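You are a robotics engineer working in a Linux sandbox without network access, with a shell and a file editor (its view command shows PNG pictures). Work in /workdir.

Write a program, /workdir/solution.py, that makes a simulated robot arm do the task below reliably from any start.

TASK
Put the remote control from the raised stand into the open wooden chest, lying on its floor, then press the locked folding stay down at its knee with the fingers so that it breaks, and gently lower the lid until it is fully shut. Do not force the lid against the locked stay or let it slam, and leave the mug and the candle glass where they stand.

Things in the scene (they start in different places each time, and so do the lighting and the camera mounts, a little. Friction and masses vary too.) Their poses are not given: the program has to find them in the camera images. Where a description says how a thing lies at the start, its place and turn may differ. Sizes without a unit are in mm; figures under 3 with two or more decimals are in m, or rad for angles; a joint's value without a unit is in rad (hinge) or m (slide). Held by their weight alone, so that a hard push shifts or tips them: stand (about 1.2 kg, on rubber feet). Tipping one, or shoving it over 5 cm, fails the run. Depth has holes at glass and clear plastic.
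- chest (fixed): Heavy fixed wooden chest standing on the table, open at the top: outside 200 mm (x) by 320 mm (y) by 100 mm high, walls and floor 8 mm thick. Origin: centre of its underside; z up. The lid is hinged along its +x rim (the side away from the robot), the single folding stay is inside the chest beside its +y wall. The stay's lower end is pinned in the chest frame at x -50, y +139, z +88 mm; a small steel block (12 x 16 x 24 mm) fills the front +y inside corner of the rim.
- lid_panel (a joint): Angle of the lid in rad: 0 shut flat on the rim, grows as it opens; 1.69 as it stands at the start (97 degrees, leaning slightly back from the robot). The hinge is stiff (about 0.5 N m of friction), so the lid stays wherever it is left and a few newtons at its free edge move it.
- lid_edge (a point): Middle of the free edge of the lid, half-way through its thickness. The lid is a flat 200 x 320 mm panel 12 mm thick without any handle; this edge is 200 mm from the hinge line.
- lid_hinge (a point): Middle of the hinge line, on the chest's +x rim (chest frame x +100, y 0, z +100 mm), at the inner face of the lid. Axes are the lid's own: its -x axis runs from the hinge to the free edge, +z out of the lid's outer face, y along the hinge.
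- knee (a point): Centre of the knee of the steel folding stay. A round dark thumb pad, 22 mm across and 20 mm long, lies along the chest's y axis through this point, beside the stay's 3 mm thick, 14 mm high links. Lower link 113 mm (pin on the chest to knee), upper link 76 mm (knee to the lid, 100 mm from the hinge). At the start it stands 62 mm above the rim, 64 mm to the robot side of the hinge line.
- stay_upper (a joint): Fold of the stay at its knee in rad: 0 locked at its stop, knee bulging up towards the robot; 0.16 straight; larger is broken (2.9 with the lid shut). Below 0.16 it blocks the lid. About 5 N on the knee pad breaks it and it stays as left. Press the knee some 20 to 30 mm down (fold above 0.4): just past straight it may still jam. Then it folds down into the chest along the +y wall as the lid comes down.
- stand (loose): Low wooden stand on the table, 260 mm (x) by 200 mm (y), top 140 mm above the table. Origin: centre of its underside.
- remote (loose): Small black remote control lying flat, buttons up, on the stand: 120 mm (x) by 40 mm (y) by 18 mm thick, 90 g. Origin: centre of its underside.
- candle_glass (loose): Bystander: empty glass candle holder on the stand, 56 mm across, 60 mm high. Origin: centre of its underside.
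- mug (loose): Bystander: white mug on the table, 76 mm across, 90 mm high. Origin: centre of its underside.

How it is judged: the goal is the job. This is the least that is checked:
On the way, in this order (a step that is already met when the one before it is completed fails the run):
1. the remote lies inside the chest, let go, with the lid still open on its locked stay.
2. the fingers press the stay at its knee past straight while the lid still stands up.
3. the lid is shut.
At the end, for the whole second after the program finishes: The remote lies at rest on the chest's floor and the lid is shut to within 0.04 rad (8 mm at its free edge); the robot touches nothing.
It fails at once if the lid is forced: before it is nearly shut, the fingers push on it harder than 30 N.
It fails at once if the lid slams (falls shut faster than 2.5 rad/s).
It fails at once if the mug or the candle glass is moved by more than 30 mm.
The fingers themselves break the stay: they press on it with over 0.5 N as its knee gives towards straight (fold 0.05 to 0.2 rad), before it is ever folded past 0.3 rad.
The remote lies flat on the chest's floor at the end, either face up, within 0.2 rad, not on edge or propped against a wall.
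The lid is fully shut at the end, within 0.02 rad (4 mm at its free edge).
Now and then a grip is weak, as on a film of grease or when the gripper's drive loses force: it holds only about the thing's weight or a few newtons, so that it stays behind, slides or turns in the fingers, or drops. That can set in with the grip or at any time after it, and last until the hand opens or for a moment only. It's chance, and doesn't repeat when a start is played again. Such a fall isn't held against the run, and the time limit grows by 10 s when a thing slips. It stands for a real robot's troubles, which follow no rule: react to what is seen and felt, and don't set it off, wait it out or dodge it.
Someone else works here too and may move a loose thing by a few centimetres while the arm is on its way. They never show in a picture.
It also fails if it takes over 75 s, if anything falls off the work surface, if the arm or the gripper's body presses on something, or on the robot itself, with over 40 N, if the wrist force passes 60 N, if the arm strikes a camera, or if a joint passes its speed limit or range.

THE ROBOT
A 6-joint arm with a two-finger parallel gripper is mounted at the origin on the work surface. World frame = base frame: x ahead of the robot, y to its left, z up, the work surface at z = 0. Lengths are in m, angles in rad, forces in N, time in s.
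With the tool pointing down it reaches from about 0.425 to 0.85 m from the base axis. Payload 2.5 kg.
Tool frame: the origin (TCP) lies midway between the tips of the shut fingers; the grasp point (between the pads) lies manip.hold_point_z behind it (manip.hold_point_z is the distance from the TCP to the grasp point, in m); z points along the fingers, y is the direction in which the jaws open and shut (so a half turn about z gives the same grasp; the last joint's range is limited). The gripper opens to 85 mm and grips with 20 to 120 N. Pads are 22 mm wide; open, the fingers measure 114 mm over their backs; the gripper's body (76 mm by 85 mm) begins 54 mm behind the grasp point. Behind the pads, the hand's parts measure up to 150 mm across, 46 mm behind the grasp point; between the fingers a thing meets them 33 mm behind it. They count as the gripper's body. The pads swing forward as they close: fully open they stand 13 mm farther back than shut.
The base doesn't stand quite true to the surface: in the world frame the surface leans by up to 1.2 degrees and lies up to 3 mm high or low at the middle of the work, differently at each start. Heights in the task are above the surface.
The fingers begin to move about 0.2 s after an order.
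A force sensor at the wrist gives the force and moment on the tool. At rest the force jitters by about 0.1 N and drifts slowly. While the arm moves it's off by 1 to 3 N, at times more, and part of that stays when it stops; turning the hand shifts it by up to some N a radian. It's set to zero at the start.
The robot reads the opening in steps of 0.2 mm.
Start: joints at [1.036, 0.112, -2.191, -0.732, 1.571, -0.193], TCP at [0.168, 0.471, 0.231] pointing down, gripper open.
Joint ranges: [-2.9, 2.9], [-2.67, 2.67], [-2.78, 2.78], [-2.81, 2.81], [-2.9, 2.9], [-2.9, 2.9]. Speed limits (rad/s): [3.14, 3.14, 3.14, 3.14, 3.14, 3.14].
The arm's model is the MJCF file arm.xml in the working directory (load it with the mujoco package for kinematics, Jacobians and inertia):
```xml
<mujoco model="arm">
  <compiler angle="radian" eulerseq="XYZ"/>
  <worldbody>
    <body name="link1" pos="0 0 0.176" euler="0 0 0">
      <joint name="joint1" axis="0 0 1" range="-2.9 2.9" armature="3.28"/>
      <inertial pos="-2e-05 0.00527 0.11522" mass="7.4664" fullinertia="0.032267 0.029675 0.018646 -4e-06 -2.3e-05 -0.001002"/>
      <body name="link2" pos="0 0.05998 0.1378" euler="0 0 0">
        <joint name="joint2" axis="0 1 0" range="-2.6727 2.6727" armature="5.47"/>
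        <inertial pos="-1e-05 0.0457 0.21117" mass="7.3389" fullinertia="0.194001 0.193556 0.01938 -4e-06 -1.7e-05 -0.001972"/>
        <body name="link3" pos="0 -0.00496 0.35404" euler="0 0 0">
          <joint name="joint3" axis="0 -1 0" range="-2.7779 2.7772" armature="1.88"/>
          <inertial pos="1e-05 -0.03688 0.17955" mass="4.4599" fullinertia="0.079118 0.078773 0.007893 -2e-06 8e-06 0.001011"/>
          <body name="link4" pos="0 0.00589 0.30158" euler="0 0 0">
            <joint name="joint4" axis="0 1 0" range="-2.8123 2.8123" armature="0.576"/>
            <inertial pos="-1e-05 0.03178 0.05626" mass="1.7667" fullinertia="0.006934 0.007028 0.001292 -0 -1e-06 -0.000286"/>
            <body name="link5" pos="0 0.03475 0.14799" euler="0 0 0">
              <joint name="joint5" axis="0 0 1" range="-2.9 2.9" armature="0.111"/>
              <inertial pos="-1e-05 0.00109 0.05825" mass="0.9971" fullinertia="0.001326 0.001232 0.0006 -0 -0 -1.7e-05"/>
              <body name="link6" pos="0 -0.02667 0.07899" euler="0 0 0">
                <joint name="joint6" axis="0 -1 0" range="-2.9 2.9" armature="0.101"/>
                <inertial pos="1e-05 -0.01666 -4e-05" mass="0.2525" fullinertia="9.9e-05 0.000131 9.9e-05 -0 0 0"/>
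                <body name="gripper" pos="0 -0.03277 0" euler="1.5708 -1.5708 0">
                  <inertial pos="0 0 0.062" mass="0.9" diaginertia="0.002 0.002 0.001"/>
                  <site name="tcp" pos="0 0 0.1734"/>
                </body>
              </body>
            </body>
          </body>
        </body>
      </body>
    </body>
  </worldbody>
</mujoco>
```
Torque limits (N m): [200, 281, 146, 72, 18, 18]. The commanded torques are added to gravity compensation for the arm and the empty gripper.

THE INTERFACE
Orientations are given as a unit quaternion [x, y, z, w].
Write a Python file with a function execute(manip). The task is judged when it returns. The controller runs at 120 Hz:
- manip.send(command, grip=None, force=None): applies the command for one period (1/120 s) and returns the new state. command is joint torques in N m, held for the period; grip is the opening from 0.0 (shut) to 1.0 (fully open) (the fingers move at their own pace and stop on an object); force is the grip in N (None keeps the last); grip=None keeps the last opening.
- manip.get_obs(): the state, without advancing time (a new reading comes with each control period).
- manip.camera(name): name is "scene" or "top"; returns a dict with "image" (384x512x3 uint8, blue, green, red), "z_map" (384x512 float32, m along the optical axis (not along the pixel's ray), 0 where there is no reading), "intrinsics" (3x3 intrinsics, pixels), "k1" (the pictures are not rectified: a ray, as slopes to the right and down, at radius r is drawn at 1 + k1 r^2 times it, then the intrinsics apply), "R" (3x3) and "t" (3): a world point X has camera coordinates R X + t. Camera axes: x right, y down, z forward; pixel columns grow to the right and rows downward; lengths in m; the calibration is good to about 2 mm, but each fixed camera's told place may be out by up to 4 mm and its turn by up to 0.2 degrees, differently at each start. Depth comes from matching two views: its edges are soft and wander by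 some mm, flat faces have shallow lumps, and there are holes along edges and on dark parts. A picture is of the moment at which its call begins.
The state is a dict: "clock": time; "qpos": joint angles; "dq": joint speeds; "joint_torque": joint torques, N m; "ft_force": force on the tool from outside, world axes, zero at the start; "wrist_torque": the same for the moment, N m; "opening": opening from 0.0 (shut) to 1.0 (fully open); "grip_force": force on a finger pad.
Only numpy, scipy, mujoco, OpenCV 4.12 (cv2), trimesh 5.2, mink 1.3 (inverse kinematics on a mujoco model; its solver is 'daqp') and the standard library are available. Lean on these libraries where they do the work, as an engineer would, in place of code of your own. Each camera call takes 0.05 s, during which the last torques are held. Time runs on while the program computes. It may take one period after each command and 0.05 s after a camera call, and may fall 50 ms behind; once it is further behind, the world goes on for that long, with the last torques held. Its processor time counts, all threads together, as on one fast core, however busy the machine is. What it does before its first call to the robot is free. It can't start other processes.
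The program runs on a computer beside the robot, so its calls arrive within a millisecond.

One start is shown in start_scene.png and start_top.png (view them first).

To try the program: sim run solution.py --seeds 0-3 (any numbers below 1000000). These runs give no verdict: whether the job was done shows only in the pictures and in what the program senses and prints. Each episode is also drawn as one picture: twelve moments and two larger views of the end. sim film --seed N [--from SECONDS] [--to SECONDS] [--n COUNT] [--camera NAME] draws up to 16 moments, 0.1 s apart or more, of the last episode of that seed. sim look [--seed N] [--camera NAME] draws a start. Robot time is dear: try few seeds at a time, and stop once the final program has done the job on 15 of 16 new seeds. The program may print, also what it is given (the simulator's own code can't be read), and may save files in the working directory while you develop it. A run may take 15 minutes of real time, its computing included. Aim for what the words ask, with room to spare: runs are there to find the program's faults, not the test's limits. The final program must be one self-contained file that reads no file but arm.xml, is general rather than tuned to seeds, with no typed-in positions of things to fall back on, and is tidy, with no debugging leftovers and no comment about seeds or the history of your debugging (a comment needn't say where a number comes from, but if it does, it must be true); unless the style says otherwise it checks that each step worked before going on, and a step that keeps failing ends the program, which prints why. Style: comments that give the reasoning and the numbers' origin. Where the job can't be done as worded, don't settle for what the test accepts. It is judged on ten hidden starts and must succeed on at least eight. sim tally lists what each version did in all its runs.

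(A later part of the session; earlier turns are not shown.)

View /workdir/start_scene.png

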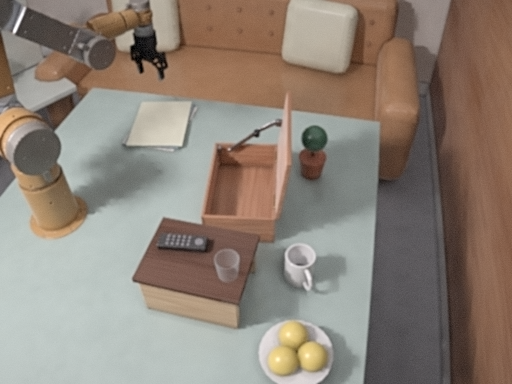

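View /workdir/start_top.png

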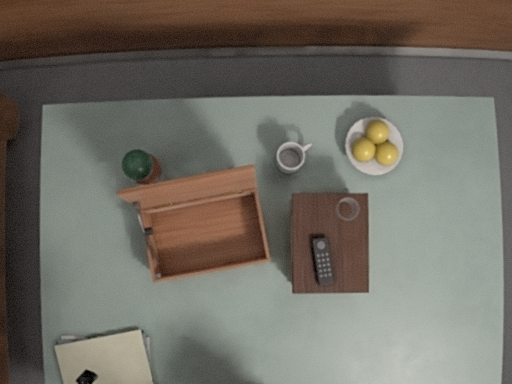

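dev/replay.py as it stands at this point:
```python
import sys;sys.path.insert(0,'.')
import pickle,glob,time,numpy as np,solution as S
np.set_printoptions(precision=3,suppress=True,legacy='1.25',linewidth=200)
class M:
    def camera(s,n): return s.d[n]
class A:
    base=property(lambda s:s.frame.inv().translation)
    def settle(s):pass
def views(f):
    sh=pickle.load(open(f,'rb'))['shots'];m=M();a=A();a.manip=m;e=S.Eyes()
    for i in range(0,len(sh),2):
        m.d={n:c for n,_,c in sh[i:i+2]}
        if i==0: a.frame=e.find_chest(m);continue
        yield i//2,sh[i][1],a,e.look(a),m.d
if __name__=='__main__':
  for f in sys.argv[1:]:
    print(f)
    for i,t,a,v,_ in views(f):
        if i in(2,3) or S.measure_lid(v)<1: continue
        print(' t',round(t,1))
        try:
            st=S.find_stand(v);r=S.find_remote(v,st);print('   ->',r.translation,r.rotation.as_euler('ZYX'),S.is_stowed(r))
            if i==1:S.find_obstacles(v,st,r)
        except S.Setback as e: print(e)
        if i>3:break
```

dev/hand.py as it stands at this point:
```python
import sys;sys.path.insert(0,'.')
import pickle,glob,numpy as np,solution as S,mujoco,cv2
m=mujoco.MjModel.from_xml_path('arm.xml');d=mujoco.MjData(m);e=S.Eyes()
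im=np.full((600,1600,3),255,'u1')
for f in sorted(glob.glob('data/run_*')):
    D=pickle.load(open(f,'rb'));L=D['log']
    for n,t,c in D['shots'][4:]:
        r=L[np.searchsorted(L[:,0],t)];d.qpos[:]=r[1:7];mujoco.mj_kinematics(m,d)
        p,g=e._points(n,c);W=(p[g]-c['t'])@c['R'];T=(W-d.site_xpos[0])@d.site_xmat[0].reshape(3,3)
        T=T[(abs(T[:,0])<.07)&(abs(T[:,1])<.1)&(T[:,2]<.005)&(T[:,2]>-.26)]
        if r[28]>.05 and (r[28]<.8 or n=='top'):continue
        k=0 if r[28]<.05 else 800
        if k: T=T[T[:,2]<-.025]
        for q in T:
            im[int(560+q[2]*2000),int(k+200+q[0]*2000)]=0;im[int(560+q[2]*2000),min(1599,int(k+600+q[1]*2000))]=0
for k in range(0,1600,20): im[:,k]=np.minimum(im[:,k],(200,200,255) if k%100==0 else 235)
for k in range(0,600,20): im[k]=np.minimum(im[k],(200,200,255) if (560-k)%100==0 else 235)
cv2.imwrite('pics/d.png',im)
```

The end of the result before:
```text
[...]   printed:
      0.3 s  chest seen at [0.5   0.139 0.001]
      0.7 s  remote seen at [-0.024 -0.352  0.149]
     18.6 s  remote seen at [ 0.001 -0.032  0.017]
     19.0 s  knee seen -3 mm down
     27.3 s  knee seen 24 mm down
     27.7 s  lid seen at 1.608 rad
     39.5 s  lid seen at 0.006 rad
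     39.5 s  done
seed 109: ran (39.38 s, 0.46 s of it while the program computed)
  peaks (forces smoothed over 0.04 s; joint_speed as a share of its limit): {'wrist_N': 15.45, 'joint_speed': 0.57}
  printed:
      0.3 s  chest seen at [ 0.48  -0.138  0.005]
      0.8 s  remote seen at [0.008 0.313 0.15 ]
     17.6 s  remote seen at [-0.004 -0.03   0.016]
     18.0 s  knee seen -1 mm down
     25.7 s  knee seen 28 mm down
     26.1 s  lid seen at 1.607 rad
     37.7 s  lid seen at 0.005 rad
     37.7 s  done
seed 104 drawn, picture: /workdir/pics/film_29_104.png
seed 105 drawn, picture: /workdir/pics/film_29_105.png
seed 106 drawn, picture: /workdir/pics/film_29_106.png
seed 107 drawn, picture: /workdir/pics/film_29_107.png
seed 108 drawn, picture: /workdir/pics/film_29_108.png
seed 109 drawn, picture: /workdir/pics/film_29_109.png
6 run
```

```bash
cd /workdir; sim run solution.py --seeds 110-115; sim tally; python - <<'E'
import cv2,glob,numpy as np
o=[]
for s in range(100,116):
    im=cv2.imread(glob.glob(f'pics/film_*_{s}.png')[0])
    t=np.hstack([im[0:225,0:300],im[450:675,0:300],im[450:675,900:1200]]);cv2.putText(t,str(s),(5,215),0,.7,(0,0,255),2);o.append(t)
cv2.imwrite('pics/d.png',np.hstack([np.vstack(o[:8]),np.vstack(o[8:])]))
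E
```

View /workdir/pics/d.png

```text
seed 110: ran (39.13 s, 0.38 s of it while the program computed)
  peaks (forces smoothed over 0.04 s; joint_speed as a share of its limit): {'wrist_N': 15.32, 'joint_speed': 0.7}
  printed:
      0.3 s  chest seen at [ 0.502 -0.153 -0.006]
      0.8 s  remote seen at [0.053 0.301 0.149]
     17.3 s  remote seen at [-0.    -0.03   0.017]
     17.8 s  knee seen 0 mm down
     25.5 s  knee seen 28 mm down
     25.9 s  lid seen at 1.595 rad
     37.5 s  lid seen at 0.004 rad
     37.5 s  done
seed 111: ran (40.84 s, 0.38 s of it while the program computed)
  peaks (forces smoothed over 0.04 s; joint_speed as a share of its limit): {'wrist_N': 15.18, 'joint_speed': 0.6}
  printed:
      0.3 s  chest seen at [0.473 0.142 0.002]
      0.8 s  remote seen at [-0.04  -0.376  0.149]
     18.7 s  remote seen at [ 0.001 -0.032  0.016]
     19.1 s  knee seen -2 mm down
     27.2 s  knee seen 27 mm down
     27.6 s  lid seen at 1.586 rad
     39.2 s  lid seen at 0.004 rad
     39.2 s  done
seed 112: ran (42.33 s, 0.4 s of it while the program computed)
  peaks (forces smoothed over 0.04 s; joint_speed as a share of its limit): {'wrist_N': 15.42, 'joint_speed': 0.57}
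  printed:
      0.3 s  chest seen at [ 0.471  0.212 -0.005]
      0.7 s  remote seen at [ 0.052 -0.369  0.149]
     18.7 s  remote seen at [ 0.001 -0.028  0.015]
     19.2 s  knee seen -4 mm down
     28.0 s  knee seen 26 mm down
     28.4 s  lid seen at 1.606 rad
     40.7 s  lid seen at 0.004 rad
     40.7 s  done
seed 113: ran (40.74 s, 0.37 s of it while the program computed)
  peaks (forces smoothed over 0.04 s; joint_speed as a share of its limit): {'wrist_N': 13.77, 'joint_speed': 0.57}
  printed:
      0.3 s  chest seen at [0.463 0.204 0.004]
      0.7 s  remote seen at [ 0.086 -0.328  0.149]
     18.2 s  remote seen at [ 0.001 -0.027  0.016]
     18.6 s  knee seen -2 mm down
     26.9 s  knee seen 25 mm down
     27.3 s  lid seen at 1.586 rad
     39.1 s  lid seen at 0.002 rad
     39.1 s  done
seed 114: ran (40.64 s, 0.34 s of it while the program computed)
  peaks (forces smoothed over 0.04 s; joint_speed as a share of its limit): {'wrist_N': 16.21, 'joint_speed': 0.54}
  printed:
      0.3 s  chest seen at [ 0.48  -0.224  0.004]
      0.8 s  remote seen at [0.027 0.321 0.149]
     18.1 s  remote seen at [-0.    -0.03   0.017]
     18.6 s  knee seen 0 mm down
     26.2 s  knee seen 22 mm down
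     26.5 s  lid seen at 1.623 rad
     39.0 s  lid seen at 0.001 rad
     39.0 s  done
seed 115: ran (39.98 s, 0.36 s of it while the program computed)
  peaks (forces smoothed over 0.04 s; joint_speed as a share of its limit): {'wrist_N': 15.87, 'joint_speed': 0.59}
  printed:
      0.3 s  chest seen at [ 0.49  -0.196  0.   ]
      0.7 s  remote seen at [0.091 0.326 0.149]
     17.9 s  remote seen at [ 0.001 -0.032  0.016]
     18.4 s  knee seen -2 mm down
     26.0 s  knee seen 30 mm down
     26.4 s  lid seen at 1.576 rad
     38.3 s  lid seen at 0.005 rad
     38.3 s  done
seed 110 drawn, picture: /workdir/pics/film_35_110.png
seed 111 drawn, picture: /workdir/pics/film_35_111.png
seed 112 drawn, picture: /workdir/pics/film_35_112.png
seed 113 drawn, picture: /workdir/pics/film_35_113.png
seed 114 drawn, picture: /workdir/pics/film_35_114.png
seed 115 drawn, picture: /workdir/pics/film_35_115.png
6 run
version 1, dev/cap.py: 8 runs, on seeds 0-7; peak wrist force 1 N, highest fall 0 mm
version 2, dev/logged.py: 1 runs, on seeds 0; peak wrist force 18 N, highest fall 0 mm
version 3, dev/logged.py: 4 runs, on seeds 1-4; peak wrist force 17 N, highest fall 0 mm
version 4, dev/t1.py: 1 runs, on seeds 1; peak wrist force 8 N, highest fall 86 mm
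version 5, dev/t1.py: 2 runs, on seeds 1-2; peak wrist force 18 N, highest fall 158 mm
version 6, dev/t2.py: 1 runs, on seeds 4; peak wrist force 9 N, highest fall 158 mm
version 7, dev/t1.py: 1 runs, on seeds 1; peak wrist force 19 N, highest fall 0 mm
version 8, dev/t2.py: 1 runs, on seeds 5; peak wrist force 15 N, highest fall 64 mm
version 9, solution.py as it stands: 16 runs, on seeds 100-115; peak wrist force 17 N, highest fall 0 mm
```

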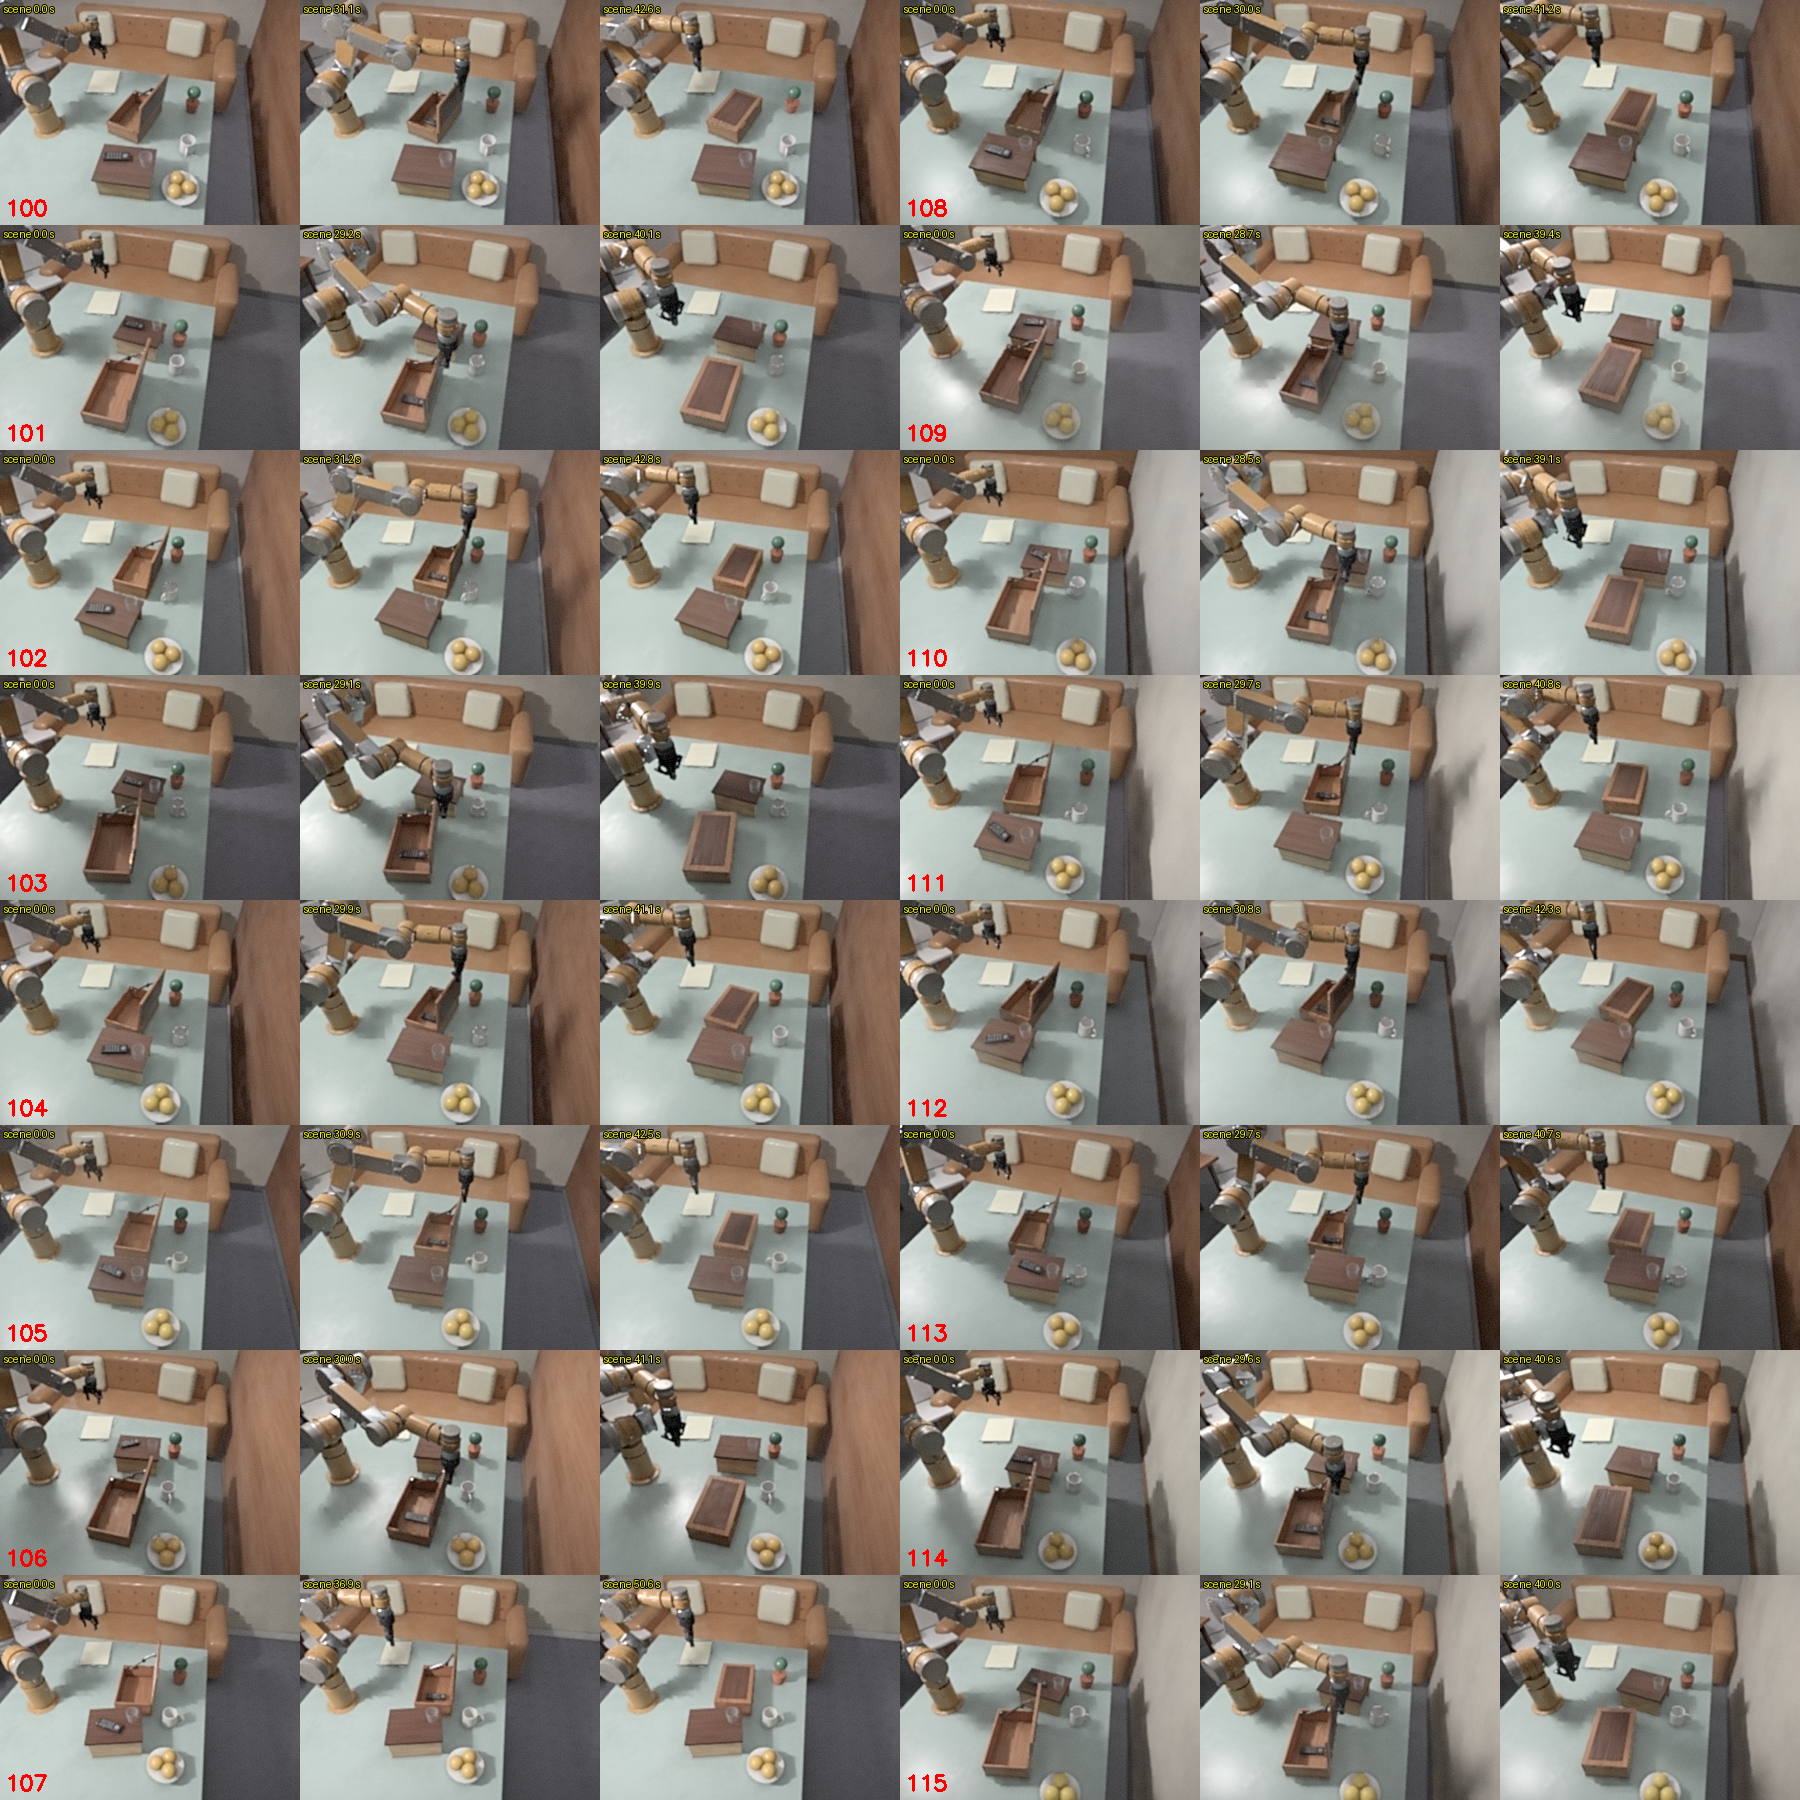

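```bash
cd /workdir; cat > dev/mv.py <<'E'
import sys;sys.path.insert(0,'.');sys.path.insert(0,'dev')
from replay import *
for f in sorted(glob.glob('data/run_*'))[:5]+sorted(glob.glob('data/run_*'))[-1:]:
    V=[]
    for x in views(f):
        V.append(x[3])
        if len(V)==3:break
    r=S.find_remote(V[0],S.find_stand(V[0]));yaw=r.rotation.as_euler('ZYX')[0];tips=S.pose(r.translation-.009*S.UP,S.hand_down(yaw))
    print([ (d,bool(any(S.has_moved(v,r*S.pose([*d,0]),S.shifted(tips,h*S.UP),.07) for v,h in zip(V[1:],(.043,.012))))) for d in[(0,0),(.02,0),(-.02,0),(.03,0),(-.03,0),(0,.015),(0,-.015),(0,.04),(0,-.04)]])
E
OMP_NUM_THREADS=1 python dev/mv.py; grep -n -i "seed\|print(" solution.py
```

```text
[((0, 0), False), ((0.02, 0), True), ((-0.02, 0), True), ((0.03, 0), True), ((-0.03, 0), True), ((0, 0.015), True), ((0, -0.015), True), ((0, 0.04), True), ((0, -0.04), True)]
[((0, 0), False), ((0.02, 0), True), ((-0.02, 0), True), ((0.03, 0), True), ((-0.03, 0), True), ((0, 0.015), True), ((0, -0.015), True), ((0, 0.04), True), ((0, -0.04), True)]
[((0, 0), False), ((0.02, 0), True), ((-0.02, 0), False), ((0.03, 0), True), ((-0.03, 0), True), ((0, 0.015), True), ((0, -0.015), True), ((0, 0.04), True), ((0, -0.04), True)]
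[((0, 0), False), ((0.02, 0), True), ((-0.02, 0), False), ((0.03, 0), True), ((-0.03, 0), False), ((0, 0.015), True), ((0, -0.015), True), ((0, 0.04), True), ((0, -0.04), True)]
[((0, 0), False), ((0.02, 0), True), ((-0.02, 0), False), ((0.03, 0), True), ((-0.03, 0), False), ((0, 0.015), True), ((0, -0.015), True), ((0, 0.04), True), ((0, -0.04), True)]
[((0, 0), False), ((0.02, 0), True), ((-0.02, 0), True), ((0.03, 0), True), ((-0.03, 0), True), ((0, 0.015), False), ((0, -0.015), True), ((0, 0.04), True), ((0, -0.04), True)]
484:def footprint(points):
495:        centre, along, length, _ = footprint(high[blob])
537:    centre, yaw, length, width = footprint(points[tops[0]])
608:        parts.append(box_points(pose([*footprint(holes[ring])[0], holes[0, 2]]),
930:    print(f"{arm.state['clock']:5.1f} s  {text}")
```

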